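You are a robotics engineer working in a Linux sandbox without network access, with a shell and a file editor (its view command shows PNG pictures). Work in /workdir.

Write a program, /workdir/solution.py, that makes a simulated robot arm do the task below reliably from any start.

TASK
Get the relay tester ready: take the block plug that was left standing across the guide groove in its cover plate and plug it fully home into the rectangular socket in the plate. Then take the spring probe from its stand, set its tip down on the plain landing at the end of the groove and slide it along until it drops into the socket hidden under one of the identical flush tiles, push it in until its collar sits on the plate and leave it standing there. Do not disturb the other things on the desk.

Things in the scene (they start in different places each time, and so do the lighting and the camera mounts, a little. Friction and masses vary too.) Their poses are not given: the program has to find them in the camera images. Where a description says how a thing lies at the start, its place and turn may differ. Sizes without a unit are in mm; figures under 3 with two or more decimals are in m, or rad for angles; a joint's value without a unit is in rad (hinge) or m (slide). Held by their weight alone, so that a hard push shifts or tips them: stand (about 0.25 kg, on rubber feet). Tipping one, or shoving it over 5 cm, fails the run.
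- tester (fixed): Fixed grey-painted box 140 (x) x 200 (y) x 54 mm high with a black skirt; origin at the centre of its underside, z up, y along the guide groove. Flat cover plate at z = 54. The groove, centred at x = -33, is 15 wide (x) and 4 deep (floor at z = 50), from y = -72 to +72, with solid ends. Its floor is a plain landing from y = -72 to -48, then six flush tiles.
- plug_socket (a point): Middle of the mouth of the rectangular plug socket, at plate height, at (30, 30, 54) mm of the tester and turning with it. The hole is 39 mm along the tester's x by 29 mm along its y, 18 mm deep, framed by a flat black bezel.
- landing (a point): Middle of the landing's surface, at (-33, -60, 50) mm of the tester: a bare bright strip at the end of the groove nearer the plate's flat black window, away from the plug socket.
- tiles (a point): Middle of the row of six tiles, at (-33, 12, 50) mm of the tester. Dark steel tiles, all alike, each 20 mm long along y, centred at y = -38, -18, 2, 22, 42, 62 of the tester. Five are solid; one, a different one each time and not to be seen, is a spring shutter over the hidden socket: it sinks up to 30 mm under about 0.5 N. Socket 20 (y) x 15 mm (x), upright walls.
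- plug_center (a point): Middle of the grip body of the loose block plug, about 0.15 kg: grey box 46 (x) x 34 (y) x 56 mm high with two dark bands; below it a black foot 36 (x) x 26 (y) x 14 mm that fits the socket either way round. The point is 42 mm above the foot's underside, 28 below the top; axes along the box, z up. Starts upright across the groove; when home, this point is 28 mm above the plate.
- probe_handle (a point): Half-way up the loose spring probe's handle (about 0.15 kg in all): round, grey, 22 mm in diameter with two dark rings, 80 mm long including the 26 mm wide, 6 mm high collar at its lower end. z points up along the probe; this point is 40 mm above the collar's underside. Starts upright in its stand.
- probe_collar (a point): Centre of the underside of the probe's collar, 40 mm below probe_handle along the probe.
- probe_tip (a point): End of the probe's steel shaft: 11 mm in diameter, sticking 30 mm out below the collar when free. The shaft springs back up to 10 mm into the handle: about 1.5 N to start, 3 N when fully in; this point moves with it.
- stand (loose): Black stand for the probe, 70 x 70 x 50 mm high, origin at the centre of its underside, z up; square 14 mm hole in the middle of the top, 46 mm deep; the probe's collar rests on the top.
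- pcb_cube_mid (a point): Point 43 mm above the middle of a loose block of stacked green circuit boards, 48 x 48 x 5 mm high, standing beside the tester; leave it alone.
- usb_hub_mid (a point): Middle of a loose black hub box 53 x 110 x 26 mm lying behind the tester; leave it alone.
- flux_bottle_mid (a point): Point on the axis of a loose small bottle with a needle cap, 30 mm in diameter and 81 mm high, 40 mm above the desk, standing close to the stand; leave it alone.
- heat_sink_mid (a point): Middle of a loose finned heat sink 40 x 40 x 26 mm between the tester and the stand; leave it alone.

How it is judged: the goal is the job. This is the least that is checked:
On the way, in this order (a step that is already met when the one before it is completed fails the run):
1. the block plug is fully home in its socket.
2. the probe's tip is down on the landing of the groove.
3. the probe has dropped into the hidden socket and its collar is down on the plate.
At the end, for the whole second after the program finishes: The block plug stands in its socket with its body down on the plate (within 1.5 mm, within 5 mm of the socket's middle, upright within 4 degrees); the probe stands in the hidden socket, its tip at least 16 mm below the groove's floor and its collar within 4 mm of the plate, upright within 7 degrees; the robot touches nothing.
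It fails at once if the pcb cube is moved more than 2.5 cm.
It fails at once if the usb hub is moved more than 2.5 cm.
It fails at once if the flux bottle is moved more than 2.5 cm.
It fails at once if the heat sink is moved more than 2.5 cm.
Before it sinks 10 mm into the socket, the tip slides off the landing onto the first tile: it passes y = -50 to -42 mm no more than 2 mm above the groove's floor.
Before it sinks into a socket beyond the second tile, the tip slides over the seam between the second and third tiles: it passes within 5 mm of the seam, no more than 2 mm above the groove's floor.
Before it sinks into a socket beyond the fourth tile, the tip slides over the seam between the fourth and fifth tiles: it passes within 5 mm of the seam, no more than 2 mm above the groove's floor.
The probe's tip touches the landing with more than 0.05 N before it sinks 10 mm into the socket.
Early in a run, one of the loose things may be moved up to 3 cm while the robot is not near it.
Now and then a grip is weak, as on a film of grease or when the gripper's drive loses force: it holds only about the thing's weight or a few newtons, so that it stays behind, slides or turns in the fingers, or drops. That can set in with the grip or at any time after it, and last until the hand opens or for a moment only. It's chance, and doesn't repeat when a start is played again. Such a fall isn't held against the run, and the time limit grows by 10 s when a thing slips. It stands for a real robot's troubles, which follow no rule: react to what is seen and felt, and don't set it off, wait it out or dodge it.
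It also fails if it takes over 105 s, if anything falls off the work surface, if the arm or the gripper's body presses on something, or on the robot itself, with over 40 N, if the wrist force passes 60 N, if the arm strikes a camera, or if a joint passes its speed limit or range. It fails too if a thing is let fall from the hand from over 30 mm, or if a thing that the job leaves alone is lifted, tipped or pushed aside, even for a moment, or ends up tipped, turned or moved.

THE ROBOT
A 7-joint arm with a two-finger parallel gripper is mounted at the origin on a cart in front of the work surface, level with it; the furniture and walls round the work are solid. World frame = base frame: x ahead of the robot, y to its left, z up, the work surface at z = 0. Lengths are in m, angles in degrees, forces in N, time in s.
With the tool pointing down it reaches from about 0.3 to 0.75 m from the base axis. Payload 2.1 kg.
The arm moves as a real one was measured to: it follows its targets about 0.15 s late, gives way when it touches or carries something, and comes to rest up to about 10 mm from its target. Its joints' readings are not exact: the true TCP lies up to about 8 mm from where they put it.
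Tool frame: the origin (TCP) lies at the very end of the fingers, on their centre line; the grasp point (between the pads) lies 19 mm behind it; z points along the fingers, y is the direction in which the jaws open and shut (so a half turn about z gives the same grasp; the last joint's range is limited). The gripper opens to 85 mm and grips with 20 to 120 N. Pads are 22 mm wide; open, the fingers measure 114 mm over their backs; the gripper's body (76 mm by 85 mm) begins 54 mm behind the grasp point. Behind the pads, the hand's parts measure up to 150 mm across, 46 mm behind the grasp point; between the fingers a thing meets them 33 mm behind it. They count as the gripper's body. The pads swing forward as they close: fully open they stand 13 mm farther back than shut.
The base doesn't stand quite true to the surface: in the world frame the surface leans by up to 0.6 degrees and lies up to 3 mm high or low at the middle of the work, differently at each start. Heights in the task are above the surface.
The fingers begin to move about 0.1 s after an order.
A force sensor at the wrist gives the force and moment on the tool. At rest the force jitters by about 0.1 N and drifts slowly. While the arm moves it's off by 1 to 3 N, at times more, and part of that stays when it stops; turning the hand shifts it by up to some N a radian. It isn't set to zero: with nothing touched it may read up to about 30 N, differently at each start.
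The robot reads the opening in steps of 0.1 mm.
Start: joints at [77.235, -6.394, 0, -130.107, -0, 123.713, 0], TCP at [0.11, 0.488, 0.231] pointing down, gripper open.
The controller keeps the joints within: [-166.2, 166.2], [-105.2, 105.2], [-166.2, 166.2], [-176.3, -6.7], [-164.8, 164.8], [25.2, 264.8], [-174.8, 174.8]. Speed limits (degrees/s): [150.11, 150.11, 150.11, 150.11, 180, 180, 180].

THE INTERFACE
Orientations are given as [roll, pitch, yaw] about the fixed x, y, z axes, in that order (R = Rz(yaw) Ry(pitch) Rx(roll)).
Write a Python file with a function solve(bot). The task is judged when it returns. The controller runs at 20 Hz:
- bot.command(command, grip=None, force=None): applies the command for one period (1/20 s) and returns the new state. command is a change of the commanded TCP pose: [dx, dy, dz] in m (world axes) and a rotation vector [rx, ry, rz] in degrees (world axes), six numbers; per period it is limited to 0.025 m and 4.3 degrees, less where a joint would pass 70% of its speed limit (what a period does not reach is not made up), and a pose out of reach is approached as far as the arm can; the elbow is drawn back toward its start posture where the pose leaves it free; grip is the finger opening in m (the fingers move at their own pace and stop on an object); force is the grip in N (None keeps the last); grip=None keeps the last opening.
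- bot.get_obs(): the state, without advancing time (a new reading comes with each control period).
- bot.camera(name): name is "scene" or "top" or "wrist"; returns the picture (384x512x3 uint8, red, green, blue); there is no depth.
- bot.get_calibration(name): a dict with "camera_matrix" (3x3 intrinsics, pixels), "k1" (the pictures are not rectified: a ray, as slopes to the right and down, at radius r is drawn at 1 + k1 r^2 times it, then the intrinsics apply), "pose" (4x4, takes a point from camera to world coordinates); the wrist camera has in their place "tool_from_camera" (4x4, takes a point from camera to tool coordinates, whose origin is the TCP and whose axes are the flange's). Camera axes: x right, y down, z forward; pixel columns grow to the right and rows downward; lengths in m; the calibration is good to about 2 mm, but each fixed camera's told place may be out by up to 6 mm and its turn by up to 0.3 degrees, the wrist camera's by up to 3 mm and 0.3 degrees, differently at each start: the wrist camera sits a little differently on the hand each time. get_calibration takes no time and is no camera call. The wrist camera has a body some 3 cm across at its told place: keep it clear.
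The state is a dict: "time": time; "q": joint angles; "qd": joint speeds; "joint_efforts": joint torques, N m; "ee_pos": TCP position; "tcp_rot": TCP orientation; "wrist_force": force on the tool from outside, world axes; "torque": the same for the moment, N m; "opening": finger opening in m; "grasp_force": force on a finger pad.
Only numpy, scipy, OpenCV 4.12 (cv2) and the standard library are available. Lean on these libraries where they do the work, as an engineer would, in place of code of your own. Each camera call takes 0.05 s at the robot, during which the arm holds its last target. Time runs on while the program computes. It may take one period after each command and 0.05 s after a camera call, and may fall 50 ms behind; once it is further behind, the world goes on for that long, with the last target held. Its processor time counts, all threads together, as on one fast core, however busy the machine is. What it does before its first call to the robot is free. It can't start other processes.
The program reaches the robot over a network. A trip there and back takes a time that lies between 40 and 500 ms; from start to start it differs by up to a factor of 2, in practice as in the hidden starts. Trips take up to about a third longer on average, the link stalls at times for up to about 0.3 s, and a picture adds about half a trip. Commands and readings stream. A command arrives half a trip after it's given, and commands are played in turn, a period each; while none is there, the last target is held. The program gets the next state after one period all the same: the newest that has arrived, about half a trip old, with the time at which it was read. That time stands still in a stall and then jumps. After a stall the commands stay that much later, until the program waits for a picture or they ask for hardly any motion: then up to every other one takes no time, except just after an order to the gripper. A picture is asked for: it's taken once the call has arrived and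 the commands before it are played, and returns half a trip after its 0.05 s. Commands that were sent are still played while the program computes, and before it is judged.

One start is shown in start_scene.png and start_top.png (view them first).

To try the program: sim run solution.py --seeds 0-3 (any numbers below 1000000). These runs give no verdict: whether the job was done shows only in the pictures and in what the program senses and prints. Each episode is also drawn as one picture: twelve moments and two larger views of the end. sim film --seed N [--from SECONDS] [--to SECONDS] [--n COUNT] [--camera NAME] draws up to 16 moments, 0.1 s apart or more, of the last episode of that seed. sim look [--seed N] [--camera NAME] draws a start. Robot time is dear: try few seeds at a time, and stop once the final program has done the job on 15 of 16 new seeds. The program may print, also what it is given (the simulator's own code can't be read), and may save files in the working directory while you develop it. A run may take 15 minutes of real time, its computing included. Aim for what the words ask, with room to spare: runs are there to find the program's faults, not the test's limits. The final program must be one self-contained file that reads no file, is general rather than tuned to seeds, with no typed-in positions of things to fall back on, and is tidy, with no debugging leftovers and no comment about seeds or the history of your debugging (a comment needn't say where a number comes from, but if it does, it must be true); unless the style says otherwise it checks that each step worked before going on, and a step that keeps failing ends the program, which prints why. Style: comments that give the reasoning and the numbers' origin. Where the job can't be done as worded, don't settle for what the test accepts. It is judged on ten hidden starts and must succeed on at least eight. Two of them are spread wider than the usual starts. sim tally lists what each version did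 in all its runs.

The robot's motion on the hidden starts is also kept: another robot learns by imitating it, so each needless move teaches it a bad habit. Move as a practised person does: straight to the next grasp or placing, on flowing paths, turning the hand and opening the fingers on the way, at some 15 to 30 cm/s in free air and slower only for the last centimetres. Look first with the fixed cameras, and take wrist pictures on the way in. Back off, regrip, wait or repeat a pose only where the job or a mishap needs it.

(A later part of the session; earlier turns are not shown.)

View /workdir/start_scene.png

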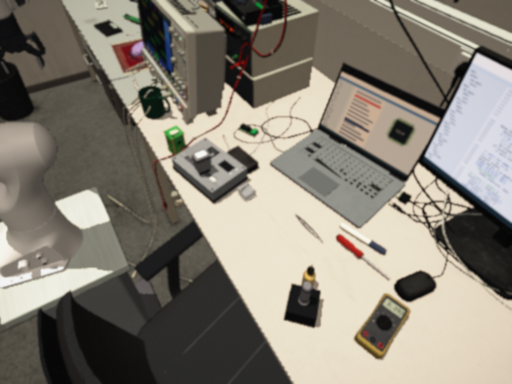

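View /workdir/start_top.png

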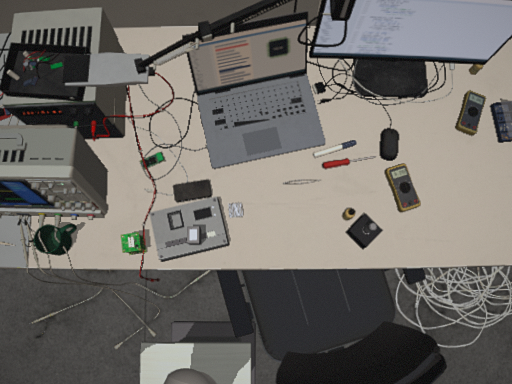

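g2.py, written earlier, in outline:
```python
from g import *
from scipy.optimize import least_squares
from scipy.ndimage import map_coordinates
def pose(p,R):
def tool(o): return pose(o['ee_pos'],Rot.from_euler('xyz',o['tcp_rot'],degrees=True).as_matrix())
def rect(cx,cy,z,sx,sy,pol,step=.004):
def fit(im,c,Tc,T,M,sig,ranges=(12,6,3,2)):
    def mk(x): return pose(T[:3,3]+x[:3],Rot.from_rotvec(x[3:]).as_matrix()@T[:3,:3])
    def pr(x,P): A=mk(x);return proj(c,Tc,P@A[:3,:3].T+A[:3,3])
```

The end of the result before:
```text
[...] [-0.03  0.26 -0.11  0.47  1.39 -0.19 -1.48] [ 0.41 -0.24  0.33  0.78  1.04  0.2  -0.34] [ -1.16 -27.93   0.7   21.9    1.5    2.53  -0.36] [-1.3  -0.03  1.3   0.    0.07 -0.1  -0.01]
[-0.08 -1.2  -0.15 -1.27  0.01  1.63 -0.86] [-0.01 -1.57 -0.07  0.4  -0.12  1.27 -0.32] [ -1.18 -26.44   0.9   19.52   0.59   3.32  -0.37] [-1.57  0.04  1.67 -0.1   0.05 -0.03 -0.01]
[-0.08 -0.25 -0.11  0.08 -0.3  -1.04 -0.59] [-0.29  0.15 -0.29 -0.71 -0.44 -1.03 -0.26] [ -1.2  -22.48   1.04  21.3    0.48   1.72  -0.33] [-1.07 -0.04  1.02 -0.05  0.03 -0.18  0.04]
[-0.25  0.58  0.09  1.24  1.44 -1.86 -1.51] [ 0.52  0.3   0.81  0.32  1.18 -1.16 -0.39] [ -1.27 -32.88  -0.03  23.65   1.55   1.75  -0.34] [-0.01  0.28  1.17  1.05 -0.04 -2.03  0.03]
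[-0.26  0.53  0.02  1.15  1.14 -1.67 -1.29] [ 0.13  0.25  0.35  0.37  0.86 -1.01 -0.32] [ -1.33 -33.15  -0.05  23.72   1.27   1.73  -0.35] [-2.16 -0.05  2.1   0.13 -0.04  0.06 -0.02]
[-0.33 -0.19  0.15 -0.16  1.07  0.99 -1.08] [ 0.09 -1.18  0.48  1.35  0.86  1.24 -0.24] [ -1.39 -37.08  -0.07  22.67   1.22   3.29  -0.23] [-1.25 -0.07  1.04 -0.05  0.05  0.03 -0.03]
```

```bash
cd /workdir; cat > a2.py <<'E'
from g2 import *
L,P,c=pickle.load(open('d/survey.pkl','rb'))
DH=[(0,.333,0),(0,0,-90),(0,.316,90),(.0825,0,90),(-.0825,.384,-90),(0,0,90),(.088,0,90)]
def fk(q):
    T=np.eye(4);Ts=[]
    for (a,d,al),t in zip(DH,q):
        T=T@pose([a,0,0],Rot.from_euler('x',al,degrees=True).as_matrix())@pose([0,0,d],Rot.from_euler('z',t,degrees=True).as_matrix());Ts.append(T)
    return np.array(Ts)
tt=np.array([o['time'] for _,_,o in L]);C=np.array([[*p,y] for p,y,_ in L])
for off in (0,.1734):
  A=[];B=[];I=[]
  for i,(p,y,o) in enumerate(L):
    k=np.searchsorted(tt,tt[i]-.62)
    if i<20 or np.abs(C[max(k-1,0)]-C[min(np.searchsorted(tt,tt[i]-.3),i)])[:3].max()>.0008: continue
    cc=C[np.searchsorted(tt,tt[i]-.45)];p=cc[:3];y=cc[3]
    Ts=fk(o['q']);Z=Ts[:,:3,2];O=Ts[:,:3,3]
    Jf=lambda x:np.vstack([np.cross(Z,x-O).T,Z.T])
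    J=Jf(o['ee_pos']);Jk=Jf(o['ee_pos']-off*Z[6])
    e=np.r_[p-o['ee_pos'],(Rot.from_euler('xyz',[180,0,y],degrees=True)*Rot.from_euler('xyz',o['tcp_rot'],degrees=True).inv()).as_rotvec()]
    dq=np.linalg.pinv(J)@e;qd=np.radians(o['qd'])
    bl=lambda v:np.c_[np.diag(v),Jk[:3].T@Jk[:3]@v,Jk[3:].T@Jk[3:]@v]
    G=[]
    for l in range(1,7):
        for v in Ts[l,:3,:2].T if l<6 else Ts[l,:3,:3].T:
            g=np.cross(Z,v)[:,2]*(np.arange(7)<=l);G.append(g)
    a=np.c_[bl(dq),-bl(qd),np.array(G).T,np.eye(7)]
    n=np.linalg.svd(J)[2][-1]*[40,30,50,25,35,25,10];n/=np.linalg.norm(n);Pn=np.eye(7)-np.outer(n,n)
    A.append(Pn@a);B.append(Pn@o['joint_efforts']);I.append(i)
  A=np.vstack(A);B=np.hstack(B);x=np.linalg.lstsq(A,B,rcond=1e-7)[0]
  print(off,len(I),x[:9],x[9:18],x[-7:],(A@x-B).reshape(-1,7).std(0))
for i in range(0,len(L),12):print(L[i][2]['time'],L[i][2]['q'],L[i][2]['qd'])
E
python3 a2.py
```

```text
0 78 [198.33  43.77 261.5   57.15  27.22  21.49   6.94 189.57  17.24] [  3.6   -7.3    4.52 -11.24   0.79   4.59  -0.54   6.66   2.14] [ -0.74  -1.03   0.37  -9.6    0.01 -30.39  -0.06] [0.06 0.08 0.04 0.06 0.04 0.03 0.02]
0.1734 78 [ 78.38  24.18 104.57  29.93  37.06  23.14  10.63 719.98  14.47] [ 7.11  3.69  7.77  7.06  4.53  2.73  1.7  27.06  0.43] [  0.25   7.48  -0.13  -7.16   0.23 -10.35  -0.01] [0.02 0.03 0.02 0.04 0.02 0.02 0.01]
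0.0 [  77.23   -6.44    0.   -130.17   -0.    123.7     0.  ] [-0.1  -0.04 -0.08 -0.01  0.04  0.14  0.05]
0.5083 [  77.23   -6.44   -0.13 -130.24   -0.    123.71   -0.  ] [-0.38  0.03 -2.34 -1.45  0.03 -0.08 -0.01]
1.125 [  71.67  -13.69   -4.6  -138.6    -0.53  123.7     1.73] [-20.22 -26.22 -13.41 -26.41  -6.22  -0.07   7.97]
1.6917 [  53.37  -26.66  -14.7  -150.29   -6.96  123.71    5.01] [-40.14 -10.1  -19.57  -6.61 -12.46  -0.02   1.66]
2.325 [  33.93  -23.17  -23.28 -146.12   -9.79  124.29    5.19] [-18.05  19.21  -4.4   14.27  -0.04   3.54   1.12]
3.4083 [  27.39  -17.35  -21.52 -141.83   -8.18  124.78    5.49] [-4.16  0.22  4.23  0.03  1.67 -0.06  0.03]
4.4667 [  23.28  -16.92  -17.43 -141.83   -6.88  124.78    5.49] [-2.96  0.6   3.04 -0.02  1.35  0.1  -0.02]
5.5667 [  19.83   -9.4   -13.53 -146.57   -4.46  136.18    5.06] [ 0.03 -0.06  0.06  0.04 -0.03  0.01 -0.02]
6.6417 [  17.44   -9.4   -11.1  -146.57   -3.86  136.18    4.63] [-0.06  0.02  0.08  0.04  0.05 -0.02 -0.1 ]
7.2583 [  15.42   -6.99  -10.75 -143.09   -2.82  136.38    2.22] [ -6.69  18.32  -0.03  20.82   4.91   0.14 -10.2 ]
8.325 [  12.05   -1.19   -8.4  -137.55   -1.58  136.37    0.12] [-0.72  0.05  0.77  0.   -0.14  0.04  0.02]
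8.925 [  11.29   -1.19   -8.19 -137.64   -1.58  136.38   -0.38] [-7.28 -0.08  0.08 -2.55 -0.07 -0.06 -6.6 ]
9.525 [   3.68   -4.12  -10.56 -144.59   -1.58  138.55   -9.6 ] [-7.54 -6.49 -0.54 -9.18 -0.05  4.55 -8.65]
10.625 [   1.76   -4.88   -9.04 -145.53   -1.58  139.16  -10.37] [-0.04 -0.12  0.1  -0.06 -0.04 -0.02  0.05]
11.225 [   0.66   -9.37   -7.86 -144.39   -1.58  135.83  -10.38] [ -2.76 -17.98   2.8    4.49   0.03 -19.55   0.04]
12.3083 [  -0.78  -11.5    -6.55 -144.26   -1.58  133.53  -10.48] [-3.02 -0.03  0.03 -0.1   0.03 -0.02 -2.62]
12.9167 [  -9.03   -4.62  -11.6  -134.22   -1.58  132.04  -23.48] [-16.13  27.08 -11.33  34.89  -0.02  -7.82 -28.96]
13.9917 [ -14.35    5.58  -12.96 -121.05    0.32  127.55  -32.04] [-1.75 -0.06  1.72  0.   -0.01 -0.08 -0.06]
15.0583 [ -16.7     5.58  -10.58 -121.02    0.32  127.55  -32.04] [-1.74  0.06  1.82 -0.03 -0.02 -0.03 -0.1 ]
15.6667 [ -18.35   11.16   -8.53 -121.12    0.65  130.9   -32.04] [-2.86  5.78  2.93 -0.07 -0.01  6.05 -0.01]
```

```bash
cd /workdir; cat > a3.py <<'E'
from g2 import *
L,P,c=pickle.load(open('d/survey.pkl','rb'))
exec(open('a2.py').read().split('tt=')[0])
for im,o,n in P:
    p,y,_=L[n-1];Ts=fk(o['q']);Z=Ts[:,:3,2];O=Ts[:,:3,3]
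    Jf=lambda x:np.vstack([np.cross(Z,x-O).T,Z.T])
    J=Jf(o['ee_pos']);Jk=Jf(o['ee_pos']-.1734*Z[6])
    e=np.r_[p-o['ee_pos'],(Rot.from_euler('xyz',[180,0,y],degrees=True)*Rot.from_euler('xyz',o['tcp_rot'],degrees=True).inv()).as_rotvec()]
    K=Jk.T@np.diag([750,750,750,15,15,15])@Jk+np.diag([40,30,50,25,35,25,10])
    print(K@np.linalg.pinv(J)@e)
print(np.linalg.inv(J@np.linalg.inv(K)@J.T)[:3,:3]); print(1e3*(J@np.linalg.inv(K)@J.T)[:3,:3])
out=[]
for i in (8,9):
    im,o,_=P[i];Tc=tool(o)@c['tool_from_camera']
    T=pose([.511,-.260,.008],Rot.from_euler('xyz',[-.4,-.9,-20],degrees=True).as_matrix())
    M=rect(0,0,.05,.07,.07,1);M=M[M[:,3]>.5]
    a=np.linspace(-1,1,9);far=np.c_[.011*np.cos(a),.011*np.sin(a),a*0+.13,np.cos(a),np.sin(a),a*0,a*0]
    near=np.c_[-.013*np.cos(a),.013*np.sin(a),a*0+.05,-np.cos(a),np.sin(a),a*0,a*0-1]
    T[:3,:3]=Rot.from_euler('xyz',[-.4,-.9,0],degrees=True).as_matrix()
    T,e=fit(im,c,Tc,T,np.vstack([far,near]),np.array([.01,.01,.005,.0001,.0001,.0001]),(14,8,4,2));print(show(T),e)
    # unwrap near side
    A,Zz=np.meshgrid(np.linspace(-1.5,1.5,200),np.arange(.09,-.01,-.0002))
    Q=np.stack([-.011*np.cos(A),.011*np.sin(A),Zz+.05],-1)@T[:3,:3].T+T[:3,3]
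    uv=proj(c,Tc,Q).astype('f4');w=cv2.remap(im,uv[...,0],uv[...,1],cv2.INTER_CUBIC);out.append(w)
    pr=w[:,70:130].mean((1,2));print(np.c_[Zz[::5,0]*1e3,pr[::5]].round().T.astype(int))
cv2.imwrite('m.png',np.clip(np.hstack(out)*3.,0,255).astype('u1'))
E
python3 a3.py
```

```text
[-0.23  0.31 -0.37  1.04  0.64  0.82  0.43]
[-0.17  0.51 -0.65  0.84  0.6   0.86 -0.03]
[-0.25 -0.96 -0.64  0.64  0.69  1.04 -0.29]
[-0.17 -0.63 -0.58  0.34  0.69  0.94 -0.29]
[-0.31 -0.23 -0.39  1.02  0.94  0.15 -0.34]
[-0.37 -1.92 -0.43 -0.37 -0.09  0.97 -0.32]
[-0.43 -0.25 -0.46 -0.23 -0.34 -0.71 -0.26]
[-0.28  0.09 -0.01  1.22  1.   -0.81 -0.39]
[-0.72  0.04 -0.5   1.19  0.77 -0.71 -0.32]
[-0.79 -1.33 -0.4   1.13  0.77  0.92 -0.24]
[[1248.78 -207.59    9.47]
 [-207.59  965.36    2.86]
 [   9.47    2.86  970.42]]
[[ 1.81 -0.09  0.32]
 [-0.09  1.73 -0.14]
 [ 0.32 -0.14  1.14]]
[ 516.68 -263.44   -1.66   -0.4    -0.9     0.  ] [ 0.24  0.23  0.22 -0.04 -0.04 -0.05 -0.31 -0.06   nan -0.28 -0.04 -0.05 -0.31 -0.07  0.18  0.18  0.18  0.19]
[[90 89 88 87 86 85 84 83 82 81 80 79 78 77 76 75 74 73 72 71 70 69 68 67 66 65 64 63 62 61 60 59 58 57 56 55 54 53 52 51 50 49 48 47 46 45 44 43 42 41 40 39 38 37 36 35 34 33 32 31 30 29 28 27 26
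  25 24 23 22 21 20 19 18 17 16 15 14 13 12 11 10  9  8  7  6  5  4  3  2  1  0 -1 -2 -3 -4 -5 -6 -7 -8 -9]
 [54 53 53 54 54 53 53 53 52 52 51 50 50 50 50 50 49 48 45 38 31 27 30 36 43 48 50 50 50 50 50 50 50 50 50 50 50 50 50 50 50 50 50 50 50 50 50 49 49 50 50 50 50 50 50 50 50 50 50 50 50 50 50 50 49
  48 47 44 39 35 32 33 36 40 45 48 50 50 51 51 50 51 51 52 53 53 53 53 53 52 52 51 50 49 47 45 43 39 35 30]]
[ 516.69 -262.38   -0.47   -0.4    -0.9     0.  ] [ 0.57  0.08  0.33  0.08 -0.17 -0.18 -0.19  0.05  0.03 -0.5  -0.26 -0.02  0.22 -0.03 -0.04 -0.04  0.22  0.22]
[[90 89 88 87 86 85 84 83 82 81 80 79 78 77 76 75 74 73 72 71 70 69 68 67 66 65 64 63 62 61 60 59 58 57 56 55 54 53 52 51 50 49 48 47 46 45 44 43 42 41 40 39 38 37 36 35 34 33 32 31 30 29 28 27 26
  25 24 23 22 21 20 19 18 17 16 15 14 13 12 11 10  9  8  7  6  5  4  3  2  1  0 -1 -2 -3 -4 -5 -6 -7 -8 -9]
 [58 57 56 55 56 55 55 55 55 55 54 52 52 52 52 52 52 52 51 45 33 25 28 37 46 51 53 52 52 52 52 52 52 52 52 52 52 52 52 52 52 52 52 52 52 52 52 52 52 52 52 52 52 52 52 52 52 52 52 52 52 52 53 53 53
  52 50 45 40 35 32 33 37 43 48 52 53 53 53 52 53 53 54 55 55 55 55 56 55 55 55 54 53 52 50 47 42 36 30 24]]
```

```bash
cd /workdir; cat > solution.py <<'E'
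"""Seat the block plug in the relay tester, then find its hidden socket with the spring probe."""
from collections import deque

import cv2
import numpy as np
from scipy.ndimage import map_coordinates
from scipy.optimize import least_squares
from scipy.spatial.transform import Rotation as Rot

cv2.setNumThreads(1)
MM = 1e-3
DT = 0.05


class Failure(Exception):
    """A step that cannot be completed; the message says why."""


# ---------------------------------------------------------------- poses

def pose(xyz=(0, 0, 0), rotvec=(0, 0, 0)):
    T = np.eye(4)
    T[:3, :3] = Rot.from_rotvec(rotvec).as_matrix()
    T[:3, 3] = xyz
    return T


def shift(x=0, y=0, z=0, yaw=0):
    """Pose from millimetres and degrees."""
    return pose(np.array([x, y, z]) * MM, (0, 0, np.radians(yaw)))


def raised(T, mm):
    return shift(z=mm) @ T


def apply(T, points):
    return points @ T[:3, :3].T + T[:3, 3]


def rotvec(T):
    return Rot.from_matrix(T[:3, :3]).as_rotvec()


def place_in(frame, T):
    """Position of T in `frame`, in mm."""
    return (inv(frame) @ T)[:3, 3] / MM


def lean(frame, T):
    """Angle between the z axes of two poses, in degrees."""
    return np.degrees(np.arccos(np.clip(frame[:3, 2] @ T[:3, 2], -1, 1)))


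def grid(*axes):
    return np.stack(np.meshgrid(*axes, indexing="ij"), -1).reshape(-1, len(axes))


inv = np.linalg.inv
DOWN = pose(rotvec=(np.pi, 0, 0))  # tool pointing down, jaws along y, camera toward the base

# ---------------------------------------------------------------- the things (mm)

PLATE_Z, FLOOR_Z, GROOVE_X, LANDING_Y = 54, 50, -33, -60
TILES_Y = np.arange(-38, 63, 20)
PLUG_HOME = shift(30, 30, PLATE_Z - 14)
PLUG_HEIGHT, STAND_HEIGHT, HANDLE_LENGTH, SHAFT_LENGTH = 70, 50, 80, 30
PLUG_GRASP = shift(z=PLUG_HEIGHT - 40) @ DOWN
PROBE_GRASP = shift(z=HANDLE_LENGTH - 41) @ DOWN
WEIGHT = 1.5
GRIP_FORCE = 70


def segment(a, b, side, signed=True, step=3):
    a, b = np.array(a, float), np.array(b, float)
    length = np.linalg.norm(b - a)
    s = np.linspace(1.5, length - 1.5, max(3, int(length / step)))
    t = (b - a) / length
    return np.array([[*((a + k * t) * MM), *t, *side, signed] for k in s])


def rectangle(cx, cy, z, sx, sy, dark, step=3):
    corners = np.array([[-1, -1, 0], [1, -1, 0], [1, 1, 0], [-1, 1, 0]]) * [sx / 2, sy / 2, 0] + [cx, cy, z]
    outward = np.array([[0, -1, 0], [1, 0, 0], [0, 1, 0], [-1, 0, 0]]) * (1 if dark else -1)
    return np.vstack([segment(corners[i], corners[(i + 1) % 4], outward[i], step=step) for i in range(4)])


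def arc(centre, radius, angles, out, up=0, signed=True):
    c, s, o = np.cos(angles), np.sin(angles), np.zeros(len(angles))
    points = (np.c_[radius * c, radius * s, o] + centre) * MM
    return np.c_[points, -s, c, o, out * c, out * s, o + up, o + signed]


PLATE_EDGES = np.vstack(
    [rectangle(30, -50, 54.5, 30, 50, dark=True),
     segment((-40.5, -48, 50), (-25.5, -48, 50), (0, -1, 0), step=2),
     segment((-40.5, -72, 54), (-40.5, -48, 54), (1, 0, 0)),
     segment((-40.5, -48, 54), (-40.5, 72, 54), (-1, 0, 0), step=6),
     segment((70, -100, 54), (70, 100, 54), (1, 0, 0), False, 10)]
    + [segment((-70, y, 54), (70, y, 54), (0, 1, 0), False, 8) for y in (-100, 100)]
    + [arc((x, y, 55), 4, np.arange(8) * np.pi / 4, 1) for x in (-62, 62) for y in (-92, 92)])
TESTER_EDGES = np.vstack([PLATE_EDGES, rectangle(30, 30, 54.5, 51, 41, dark=True),
                          rectangle(30, 30, 54.5, 41, 31, dark=False, step=5)])
LABEL_EDGES = rectangle(0, 0, PLUG_HEIGHT + 0.3, 30, 20, dark=False, step=2)


def probe_edges(eye):
    toward = np.arctan2(eye[1], eye[0])
    fan = np.linspace(-1.1, 1.1, 11)
    parts = [arc((0, 0, 0), 13, toward + fan, -1, signed=False),
             arc((0, 0, HANDLE_LENGTH - 2), 10.7, toward + np.pi + fan, 1, signed=False)]
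    half = np.arccos(11 / np.hypot(eye[0], eye[1]))
    for a in (toward - half, toward + half):
        n = np.array([np.cos(a), np.sin(a), 0])
        parts.append(segment(11 * n + [0, 0, 20], 11 * n + [0, 0, 76], n, False, 5))
    return np.vstack(parts)


# ---------------------------------------------------------------- vision

class View:
    def __init__(self, image, calibration, camera_pose):
        self.K, self.k1 = calibration["camera_matrix"], calibration["k1"]
        self.pose = camera_pose
        self.grey = cv2.GaussianBlur(image.astype(np.float32).mean(2), (0, 0), 0.7)
        self.log = np.log(self.grey + 10)

    def project(self, points):
        p = (points - self.pose[:3, 3]) @ self.pose[:3, :3]
        s = p[..., :2] / p[..., 2:]
        s = s * (1 + self.k1 * (s[..., :1] ** 2 + s[..., 1:] ** 2))
        return s * np.diag(self.K)[:2] + self.K[:2, 2]

    def outline(self, T, edges):
        points = edges[:, :3]
        uv = self.project(apply(T, points))
        along, side = (self.project(apply(T, points + 1e-4 * edges[:, k:k + 3])) - uv for k in (3, 6))
        normal = along[:, ::-1] * [1, -1] / np.linalg.norm(along, axis=1, keepdims=True)
        return uv, normal * np.sign((normal * side).sum(1, keepdims=True))

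    def match(self, frame, reach, patches, yaws, cell):
        half = int(np.hypot(*patches[0][2:4]) / 2 / cell) + 1
        xs, ys = (np.arange(-int(r / cell) - half, int(r / cell) + half + 1) * cell for r in reach)
        uv = self.project(apply(frame, grid(xs, ys, [0]) * MM)).astype(np.float32).reshape(len(xs), len(ys), 2)
        plan = cv2.remap(self.log, uv, None, cv2.INTER_LINEAR, borderMode=cv2.BORDER_REPLICATE)
        cells = grid(*[np.arange(-half, half + 1) * cell] * 2, [0])
        best = (-1, None)
        for yaw in yaws:
            local = cells @ shift(yaw=yaw)[:3, :3]
            cover = [np.clip((np.array(p[2:4]) / 2 - abs(local[:, :2] - p[:2])) / cell + 0.5, 0, 1).prod(1)
                     for p in patches]
            template = np.zeros(len(cells))
            for patch, part in zip(patches[1:], cover[1:]):
                template += part * (patch[4] - template)
            template, mask = (a.astype(np.float32).reshape(2 * half + 1, -1) for a in (template, cover[0] > 0.5))
            score = cv2.matchTemplate(plan, template, cv2.TM_CCOEFF_NORMED, mask=mask)
            score[~(abs(score) <= 1)] = -1
            i, j = np.unravel_index(score.argmax(), score.shape)
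            if score[i, j] > best[0]:
                best = (score[i, j], frame @ shift(xs[i + half], ys[j + half], 0, yaw))
        return best[1], best[0]

    def scan(self, poses, edges, offsets):
        smooth = cv2.GaussianBlur(self.log, (0, 0), 1.3)
        slope = np.dstack([cv2.Sobel(smooth, -1, 1, 0), cv2.Sobel(smooth, -1, 0, 1)]) / 8
        slope /= np.linalg.norm(slope, axis=2, keepdims=True) + 0.03
        best = (-1, None)
        for T in poses:
            normal = self.outline(T, edges)[1]
            uv = self.project(apply(T, edges[:, :3]) + offsets[:, None] * MM).astype(np.float32)
            across = (cv2.remap(slope, uv, None, cv2.INTER_LINEAR) * normal).sum(2)
            score = np.where(edges[:, 9], across, abs(across) - 0.2).mean(1)
            if score.max() > best[0]:
                best = (score.max(), shift(*offsets[score.argmax()]) @ T)
        return best[1]

    def fit(self, T, edges, spread, reaches=(6, 3, 2)):
        sigma = np.r_[np.array(spread[:3]) * MM, np.radians(spread[3:])]
        x = np.zeros(6)
        for reach in reaches:
            uv, normal = self.outline(T @ pose(x[:3], x[3:]), edges)
            s = np.arange(-reach - 1, reach + 1.01, 0.25)
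            line = uv[:, None] + s[:, None] * normal[:, None]
            profile = map_coordinates(self.grey, [line[..., 1], line[..., 0]], order=1, mode="nearest")
            rise, s = profile[:, 4:] - profile[:, :-4], s[2:-2]
            rise = np.where(edges[:, 9:], rise, abs(rise))
            peak = rise.argmax(1)
            seen = (rise.max(1) > 2.5) & (peak > 0) & (peak < len(s) - 1)
            seen &= ((uv > 1) & (uv < np.array(self.grey.shape[::-1]) - 2)).all(1)
            weight = np.clip(rise - 0.6 * rise.max(1, keepdims=True), 0, None) * (abs(s - s[peak, None]) < 1.3)
            found = uv + normal * ((weight @ s) / (weight.sum(1) + 1e-9))[:, None]

            def misfit(x):
                at = self.project(apply(T @ pose(x[:3], x[3:]), edges[seen, :3]))
                return ((at - found[seen]) * normal[seen]).sum(1)

            def residual(x, soft=reach / 5):
                e = misfit(x)
                return np.r_[np.sign(e) * soft * np.sqrt(np.log1p((e / soft) ** 2)), 0.5 * x / sigma]

            x = least_squares(residual, x, x_scale=sigma, max_nfev=8).x
        return T @ pose(x[:3], x[3:]), (abs(misfit(x)) < 0.8).sum() / len(edges)


def survey(view):
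    area = shift(520, -100, PLATE_Z)
    plate = [(0, 0, 136, 196), (30, -50, 30, 50, -1.4), (30, 30, 51, 41, -1.2), (30, 30, 41, 31, -0.2),
             (-33, 12, 15, 120, -0.5), (-33, -60, 15, 24, 0.4)]
    tester, score = view.match(area, (170, 420), plate, range(-60, 61, 6), 4)
    tester, score = view.match(tester, (8, 8), plate, np.arange(-5, 6), 2)
    print('top tester', score)
    plug, score = view.match(tester @ shift(GROOVE_X, 10, PLUG_HEIGHT), (40, 85),
                             [(0, 0, 44, 32), (0, 0, 30, 20, 1)], range(-48, 49, 6), 2)
    print('top plug', score)
    stand, score = view.match(shift(520, -250, STAND_HEIGHT), (170, 400),
                              [(0, 0, 104, 104), (0, 0, 74, 74, -1.5), (0, 0, 24, 24, -0.8)], range(0, 90, 10), 4)
    print('top stand', score)
    return tester @ shift(z=-PLATE_Z), plug @ shift(z=-PLUG_HEIGHT), pose(stand[:3, 3])


# ---------------------------------------------------------------- arm

LINKS = [pose((a, 0, 0), (twist * np.pi / 2, 0, 0)) @ pose((0, 0, d)) for a, d, twist in
         [(0, .333, 0), (0, 0, -1), (0, .316, 1), (.0825, 0, 1), (-.0825, .384, -1), (0, 0, 1), (.088, 0, 1)]]
FLANGE_TO_TCP = 0.1734
JOINT_STIFFNESS, FLANGE_STIFFNESS = np.diag([40, 30, 50, 25, 35, 25, 10]), np.diag([750] * 3 + [15] * 3)
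JOINT_DAMPING, FLANGE_DAMPING = np.diag([4, 6, 5, 5, 3, 2, 1]), np.diag([37] * 3 + [2] * 3)
FRICTION = np.array([0.35, 0.85, 0.45, 0.75, 0.65, 0.8, 0.3])


def to_vector(T):
    return np.r_[T[:3, 3], rotvec(T @ DOWN)]


def to_pose(v):
    return pose(v[:3], v[3:]) @ DOWN


def difference(a, b):
    return np.r_[a[:3, 3] - b[:3, 3], rotvec(a @ b.T)]


def displaced(T, d):
    moved = pose(rotvec=d[3:]) @ T
    moved[:3, 3] = T[:3, 3] + d[:3]
    return moved


class Arm:
    def __init__(self, bot):
        self.bot = bot
        self.state = bot.get_obs()
        self.wrist = bot.get_calibration("wrist")
        self.mount = self.wrist["tool_from_camera"].copy()
        self.goal = self.sent = self.tcp
        self.sliding = np.zeros(7)
        self.bias = np.zeros(6)
        self.load = 0.0
        self.trim = np.ones(6)
        self.trip = 0.5
        self.history = deque([(self.goal, self.bias)] * 24, maxlen=24)

    @property
    def tcp(self):
        return pose(self.state["ee_pos"], Rot.from_euler("xyz", self.state["tcp_rot"], degrees=True).as_rotvec())

    @property
    def lag(self):
        return int((self.trip + 0.2) / DT)

    def jacobians(self):
        T, axes, origins = np.eye(4), [], []
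        for link, angle in zip(LINKS, np.radians(self.state["q"])):
            T = T @ link @ pose(rotvec=(0, 0, angle))
            axes.append(T[:3, 2])
            origins.append(T[:3, 3])
        tcp = self.state["ee_pos"]
        return [np.hstack([np.cross(axes, point - origins), axes]).T
                for point in (tcp, tcp - FLANGE_TO_TCP * axes[-1])]

    def step(self, goal, grip=None):
        J, Jf = self.jacobians()
        motion = difference(goal, self.goal)
        dq = np.linalg.pinv(J) @ motion
        swivel = np.linalg.svd(J)[2][-1]
        drift = -0.01 * np.radians(self.state["q"][2]) * 2 * swivel[2] * swivel
        self.sliding = np.clip(self.sliding + (dq + drift) / 0.001, -1, 1)
        stiffness = JOINT_STIFFNESS + Jf.T @ FLANGE_STIFFNESS @ Jf
        damping = JOINT_DAMPING + Jf.T @ FLANGE_DAMPING @ Jf
        torque = FRICTION * self.sliding + damping @ dq / DT + J[2] * self.load
        ahead = J @ np.linalg.solve(stiffness, torque) - 0.08 * motion / DT

        recent = list(self.history)[-self.lag - 4:-self.lag + 4]
        track = np.array([g[:3, 3] for g, _ in recent])
        if np.linalg.norm(track[-1] - track[0]) < 0.06 * DT * len(track):
            nearest = np.linalg.norm(track - self.state["ee_pos"], axis=1).argmin()
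            wanted = self.history[-self.lag][1] + difference(recent[nearest][0], self.tcp)
            self.bias = self.bias + 0.1 * self.trim * (wanted - self.bias)
            self.bias = np.clip(self.bias, *np.outer([-1, 1], [0.012] * 3 + [0.04] * 3))

        self.goal = goal
        self.history.append((goal, self.bias))
        change = difference(displaced(goal, ahead + self.bias), self.sent)
        change /= max(1, np.linalg.norm(change[:3]) / 0.024, np.linalg.norm(change[3:]) / np.radians(4))
        self.sent = displaced(self.sent, change)
        self.state = self.bot.command(np.r_[change[:3], np.degrees(change[3:])], grip=grip, force=GRIP_FORCE)

    def hold(self, seconds, grip=None, until=None):
        for _ in range(round(seconds / DT)):
            self.step(self.goal, grip)
            grip = None
            if until and until():
                return True
        return False

    def move(self, *targets, speed=0.18, overlap=0.45, grip=None, until=None):
        points = np.array([to_vector(T) for T in (self.goal, *targets)])
        legs = np.diff(points, axis=0)
        length, turn = np.linalg.norm(legs[:, :3], axis=1), np.linalg.norm(legs[:, 3:], axis=1)
        times = np.max([length / speed, 0.25 + 2.2 * np.sqrt(length), turn / 0.8], axis=0)
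        starts = np.r_[0, np.cumsum(times[:-1] - overlap * np.minimum(times[:-1], times[1:]))]
        for t in np.arange(DT, starts[-1] + times[-1] + DT / 2, DT):
            s = np.clip((t - starts) / times, 0, 1)
            self.step(to_pose(points[0] + s ** 3 * (10 - 15 * s + 6 * s * s) @ legs), grip)
            grip = None
            if until and until():
                return True
        return False

    def picture(self, name):
        asked = self.state["time"]
        image = self.bot.camera(name)
        self.state = self.bot.get_obs()
        self.trip = min(self.trip, max(self.state["time"] - asked - DT, 0.1))
        self.history.extend([self.history[-1]] * self.lag)
        if name != "wrist":
            calibration = self.bot.get_calibration(name)
            return View(image, calibration, calibration["pose"])
        velocity = self.jacobians()[0] @ np.radians(self.state["qd"])
        return View(image, self.wrist, displaced(self.tcp, -DT * velocity) @ self.mount)


# ---------------------------------------------------------------- the job

def P(*a):
    print(*[np.r_[x[:3, 3] / MM, np.degrees(rotvec(x))].round(1) if np.shape(x) == (4, 4) else np.round(x, 2) if not isinstance(x, str) else x for x in a])


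def solve(bot):
    arm = Arm(bot)
    tester0, plug, stand = survey(arm.picture("top"))
    P(tester0, plug, stand)
    arm.move(raised(plug @ PLUG_GRASP, 80))
    arm.hold(0.15)
    view = arm.picture("wrist")
    r = np.arange(-24, 25, 3)
    tester = view.scan([tester0], TESTER_EDGES[::2], grid(r, r, np.arange(-12, 13, 6)))
    tester, q = view.fit(tester, TESTER_EDGES, (10, 10, 10, 1, 1, 5))
    P('tester', tester, q)
    plug = tester @ inv(tester0) @ plug
    r = np.arange(-40, 41, 2)
    plug = view.scan([plug @ shift(yaw=a) for a in range(-40, 41, 10)], LABEL_EDGES[::2], grid(r, r, [0]))
    plug, q = view.fit(plug, LABEL_EDGES, (10, 10, 0.3, .1, .1, 20))
    P('plug', inv(tester) @ plug, q)
    arm.move(raised(plug @ PLUG_GRASP, 45), plug @ PLUG_GRASP, overlap=0.8, grip=0.058)
    arm.hold(0.1)
    arm.trim = np.zeros(6)
    arm.hold(0.5, grip=0.0)
    arm.load = WEIGHT
    arm.trim = np.ones(6)
    held = inv(PLUG_GRASP)
    above = raised(tester @ PLUG_HOME @ inv(held), 22)
    arm.move(raised(arm.goal, 14), raised(above, 6), above, overlap=0.6)
    arm.hold(0.15)
    view = arm.picture("wrist")
    tester, q = view.fit(tester, PLATE_EDGES, (5, 5, 5, .5, .5, 1))
    P('tester', tester, q)
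    hand = view.pose @ inv(arm.mount)
    plug, q = view.fit(hand @ held, LABEL_EDGES, (5, 5, 1.5, .3, .5, 1), (14, 6, 3, 2))
    P('plug', inv(tester) @ plug, q, 'in hand', inv(hand @ held) @ plug)
    held = inv(hand) @ plug
    home = tester @ PLUG_HOME @ inv(held)
    arm.trim = np.array([1, 1, 0, 1, 1, 1])
    arm.move(raised(home, 18), raised(home, -4), speed=0.025, overlap=0.4)
    arm.load = 0
    arm.hold(0.3)
    P('at', inv(tester) @ arm.tcp @ held)
    arm.hold(0.15, grip=0.058)
    view = arm.picture("wrist")
    tester, q = view.fit(tester, PLATE_EDGES, (5, 5, 5, .5, .5, 1))
    plug, q2 = view.fit(tester @ PLUG_HOME, LABEL_EDGES, (5, 5, 5, .3, .3, 3))
    P('tester', tester, q, 'plug', inv(tester) @ plug, q2)
    arm.trim = np.ones(6)
    arm.mount[1, 3] -= held[1, 3]
    tester = tester @ shift(y=held[1, 3] / MM)

    probe = tester.copy()
    probe[:3, 3] = (tester @ inv(tester0) @ stand)[:3, 3]
    arm.move(raised(arm.goal, 85), raised(probe @ PROBE_GRASP, 75), overlap=0.55)
    arm.hold(0.15)
    view = arm.picture("wrist")
    P('probe0', probe)
    probe = view.scan([probe], probe_edges(place_in(probe, view.pose)), grid(r, r, [0]))
    probe, q = view.fit(probe, probe_edges(place_in(probe, view.pose)), (10, 10, 1, .2, .2, .01))
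    P('probe', probe, q)
    arm.move(raised(probe @ PROBE_GRASP, 45), probe @ PROBE_GRASP, overlap=0.8, grip=0.05)
    arm.hold(0.1)
    arm.trim = np.zeros(6)
    arm.hold(0.5, grip=0.0)
    arm.load = WEIGHT
    arm.trim = np.ones(6)
    held = inv(PROBE_GRASP)
    land = tester @ shift(GROOVE_X, LANDING_Y, FLOOR_Z + SHAFT_LENGTH)
    arm.move(raised(arm.goal, 90), raised(land @ inv(held), 55), raised(land @ inv(held), 14), overlap=0.4)
    arm.hold(0.15)
    view = arm.picture("wrist")
    tester, q = view.fit(tester, TESTER_EDGES, (5, 5, 5, .5, .5, 1))
    P('tester', tester, q)
    hand = view.pose @ inv(arm.mount)
    probe = hand @ held
    probe, q = view.fit(probe, probe_edges(place_in(probe, view.pose)), (3, 2, 1, .3, .5, .01))
    P('probe', inv(tester) @ probe, q, 'in hand', inv(hand @ held) @ probe)
    held = inv(hand) @ probe

    def at(y, z):
        return tester @ shift(GROOVE_X, y, z + SHAFT_LENGTH) @ inv(held)

    f0 = arm.state["wrist_force"]
    arm.move(at(LANDING_Y, FLOOR_Z + 8), at(LANDING_Y, FLOOR_Z - 7), speed=0.025)
    arm.load = WEIGHT - 2.5
    arm.hold(0.3)
    arm.picture("wrist")
    arm.trim = np.array([1, 0, 1, 1, 1, 1])
    y = LANDING_Y
    while y < 85:
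        y += 0.025 * DT / MM
        arm.step(at(y, FLOOR_Z - 7))
        f = (arm.state["wrist_force"] - f0) @ tester[:3, :3]
        if f[1] < -4:
            break
    tip = place_in(tester, arm.tcp @ held)
    P('stop', y, tip, f)
    y = TILES_Y[abs(TILES_Y + 6 - tip[1]).argmin()]
    arm.trim = np.array([1, 1, 0, 1, 1, 1])
    arm.move(at(y, FLOOR_Z - 8), at(y, PLATE_Z - SHAFT_LENGTH - 4), speed=0.03)
    arm.hold(0.3)
    arm.hold(0.15, grip=0.05)
    view = arm.picture("wrist")
    P('end', inv(tester) @ arm.tcp @ held)
    arm.load = 0
    arm.move(raised(arm.goal, 70))
    arm.hold(0.3)
E
cat > logtail.py <<'E'

_solve=solve
def solve(bot):
    import pickle,os,time,traceback
    L=[];PP=[];A=[]
    _init=Arm.__init__
    def init(self,b): _init(self,b);A.append(self)
    Arm.__init__=init
    class B:
        def get_obs(s): return bot.get_obs()
        def get_calibration(s,n): return bot.get_calibration(n)
        def command(s,c,grip=None,force=None):
            o=bot.command(c,grip=grip,force=force);a=A[0];L.append((o,a.goal,a.sent,a.bias,grip));return o
        def camera(s,n):
            im=bot.camera(n);PP.append((n,im,bot.get_obs(),bot.get_calibration(n),len(L)));return im
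    try:
        _solve(B())
        B().camera('wrist')
    except Exception: traceback.print_exc(file=__import__('sys').stdout)
    finally:
        Arm.__init__=_init
        n='d/r_%d.pkl'%(bot.get_calibration('top')['camera_matrix'][0,0]*1000);print(n)
        pickle.dump((L,PP),open(n,'wb'))
E
cat > run.sh <<'E'
cat solution.py logtail.py > dev.py; sim run dev.py --seeds $1
E
cat > t0.py <<'E'
from solution import *
import pickle,time
D=pickle.load(open('d/s_376388.pkl','rb'));c=D['top_c']
for im in [D['top']]+[cv2.imread(f) for f in ['start_top.png']+[f'pics/look_{i}.png' for i in range(1,9)]]:
    t=time.time();P(*survey(View(im,c,c['pose'])),time.time()-t)
tester0,plug0,stand=survey(View(D['top'],c,c['pose']))
L,PP,c=pickle.load(open('d/survey.pkl','rb'))
for im,o,_ in PP[:4]:
    view=View(im,c,pose(o['ee_pos'],Rot.from_euler('xyz',o['tcp_rot'],degrees=True).as_rotvec())@c['tool_from_camera'])
    t=time.time()
    r = np.arange(-24, 25, 3)
    tester = view.scan([tester0], TESTER_EDGES[::2], grid(r, r, np.arange(-12, 13, 6)))
    tester, q = view.fit(tester, TESTER_EDGES, (10, 10, 10, 1, 1, 5))
    P('tester', tester, q,time.time()-t)
    plug = tester @ inv(tester0) @ plug0
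    r = np.arange(-40, 41, 2)
    plug = view.scan([plug @ shift(yaw=a) for a in range(-40, 41, 10)], LABEL_EDGES[::2], grid(r, r, [0]))
    plug, q = view.fit(plug, LABEL_EDGES, (10, 10, 0.3, .1, .1, 20))
    P('plug', inv(tester) @ plug, q,time.time()-t)
for im,o,_ in PP[7:]:
    view=View(im,c,pose(o['ee_pos'],Rot.from_euler('xyz',o['tcp_rot'],degrees=True).as_rotvec())@c['tool_from_camera'])
    probe = tester.copy()
    probe[:3, 3] = (tester @ inv(tester0) @ stand)[:3, 3]
    P(probe)
    probe = view.scan([probe], probe_edges(place_in(probe, view.pose)), grid(r, r, [0]))
    probe, q = view.fit(probe, probe_edges(place_in(probe, view.pose)), (10, 10, 1, .2, .2, .01))
    P('probe', probe, q)
E
OMP_NUM_THREADS=1 python3 t0.py
```

```text
top tester 0.7684125
top plug 0.9085194
top stand 0.9326157
[468.   4.   0.   0.   0.   5.] [430.9  48.9  54.    0.    0.   -7. ] [ 508. -258.   50.    0.    0.    0.] 0.33
top tester 0.79979396
top plug 0.90528005
top stand 0.8802665
[464.4  26.    0.    0.    0.   14. ] [438.2   3.   54.    0.    0.    2. ] [ 456. -474.   50.    0.    0.    0.] 0.34
top tester 0.7858543
top plug 0.915953
top stand 0.8222508
[495.4 113.9   0.    0.    0.   17. ] [457.8 117.1  54.    0.    0.   17. ] [ 536. -478.   50.    0.    0.    0.] 0.31
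top tester 0.6775848
top plug 0.91137356
top stand 0.8926449
[510.  -40.4   0.    0.    0.  -13. ] [485.9   2.1  54.    0.    0.  -13. ] [ 532. -326.   50.    0.    0.    0.] 0.28
top tester 0.7593504
top plug 0.8731854
top stand 0.8704178
[481.8 -29.8   0.    0.    0.    4. ] [450.5 -56.   54.    0.    0.   -2. ] [ 452. -346.   50.    0.    0.    0.] 0.29
top tester 0.76928
top plug 0.88508934
top stand 0.902751
[454.  76.   0.   0.   0.  -2.] [423.2  81.1  54.    0.    0.   16. ] [ 428. -382.   50.    0.    0.    0.] 0.29
top tester 0.7138465
top plug 0.8994575
top stand 0.8652264
[528.  68.   0.   0.   0.   8.] [490.6 111.2  54.    0.    0.   20. ] [ 512. -314.   50.    0.    0.    0.] 0.3
top tester 0.7662228
top plug 0.92402786
top stand 0.88704157
[544. -24.   0.   0.   0.  -5.] [510.8 -25.1  54.    0.    0.   -5. ] [ 528. -378.   50.    0.    0.    0.] 0.3
top tester 0.841218
top plug 0.9292304
top stand 0.88181955
[482.  -40.2   0.    0.    0.   -8. ] [440.9 -80.9  54.    0.    0.   -2. ] [ 480. -338.   50.    0.    0.    0.] 0.3
top tester 0.7890189
top plug 0.90166587
top stand 0.89063084
[465.6  13.5   0.    0.    0.   11. ] [442.4 -29.7  54.    0.    0.   11. ] [ 540. -282.   50.    0.    0.    0.] 0.28
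top tester 0.7684125
top plug 0.9085194
top stand 0.9326157
tester [ 4.706e+02 -8.000e-01  9.500e+00 -4.000e-01 -1.200e+00  4.800e+00] 0.87 0.05
plug [ 0.  28.4 53.2  0.   0.  -0.9] 0.62 0.09
tester [ 4.699e+02 -1.500e+00  9.400e+00 -4.000e-01 -1.300e+00  5.000e+00] 0.87 0.04
plug [-31.3  48.6  54.    0.   -0.  -12.2] 0.94 0.08
tester [ 4.717e+02  9.000e-01  6.400e+00 -4.000e-01 -1.400e+00  5.200e+00] 0.76 0.04
plug [-31.5  48.3  54.1   0.   -0.  -12.1] 1.0 0.08
tester [ 4.694e+02  9.000e-01  9.900e+00 -4.000e-01 -1.200e+00  5.200e+00] 0.76 0.04
plug [-31.4  48.3  54.    0.    0.  -12.2] 1.0 0.08
[ 5.095e+02 -2.606e+02  6.230e+01 -4.000e-01 -1.200e+00  5.200e+00]
probe [ 5.134e+02 -2.654e+02  6.040e+01 -4.000e-01 -1.400e+00  5.200e+00] 0.8
[ 5.095e+02 -2.606e+02  6.230e+01 -4.000e-01 -1.200e+00  5.200e+00]
probe [ 5.123e+02 -2.635e+02  6.050e+01 -4.000e-01 -1.400e+00  5.200e+00] 0.7
[ 5.095e+02 -2.606e+02  6.230e+01 -4.000e-01 -1.200e+00  5.200e+00]
probe [ 5.128e+02 -2.625e+02  5.900e+01 -4.000e-01 -1.500e+00  5.200e+00] 0.8
```

```bash
cd /workdir; sed -i 's/^cv2.setNumThreads(1)/cv2.setNumThreads(1)\nnp.set_printoptions(suppress=True)/' solution.py; bash run.sh 0
```

```text
seed 0: ran (29.75 s, 0.39 s of it while the program computed)
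  peaks (forces smoothed over 0.04 s; joint_speed as a share of its limit): {'wrist_N': 10.63, 'joint_speed': 0.26}
  printed:
    top tester 0.7677644
    top plug 0.90761435
    top stand 0.93283623
    [468.   4.   0.   0.   0.   5.] [430.9  48.9  54.    0.    0.   -7. ] [ 508. -258.   50.    0.    0.    0.]
    tester [469.5   0.9  10.   -0.5  -1.3   5.1] 0.68
    plug [-31.2  48.   54.1  -0.   -0.  -12.2] 1.0
    tester [469.1   2.8   8.9  -0.3  -1.    5.3] 0.91
    plug [29.9 27.9 67.6 -0.2 -0.4 -0.7] 1.0 in hand [-0.8  0.3  3.3  0.  -0.2 -0.4]
    at [29.9 29.9 40.   0.  -0.3  0. ]
    tester [468.1   3.5   7.7  -0.4  -0.9   5.3] 0.82 plug [29.3 29.1 40.4  0.  -0.1 -0.1] 1.0
    probe0 [ 508.8 -258.3   59.9   -0.4   -0.9    5.3]
    probe [ 513.5 -261.5   57.9   -0.4   -1.1    5.3] 0.8
    tester [469.7  -0.7   8.2  -0.5  -0.8   5.2] 0.46
    probe [-34.8 -58.3  93.5  -0.3   0.6   0.4] 0.64 in hand [ 0.7 -0.1  0.8 -0.1  0.5  0. ]
    stop 85.0 [-34.04  68.08  72.77] [ 0.45 -0.26 -0.3 ]
    end [-32.4  62.9  51.8  -0.1  -0.   -0.5]
    d/r_471268.pkl
seed 0 drawn, picture: /workdir/pics/film_3_0.png
1 run
```

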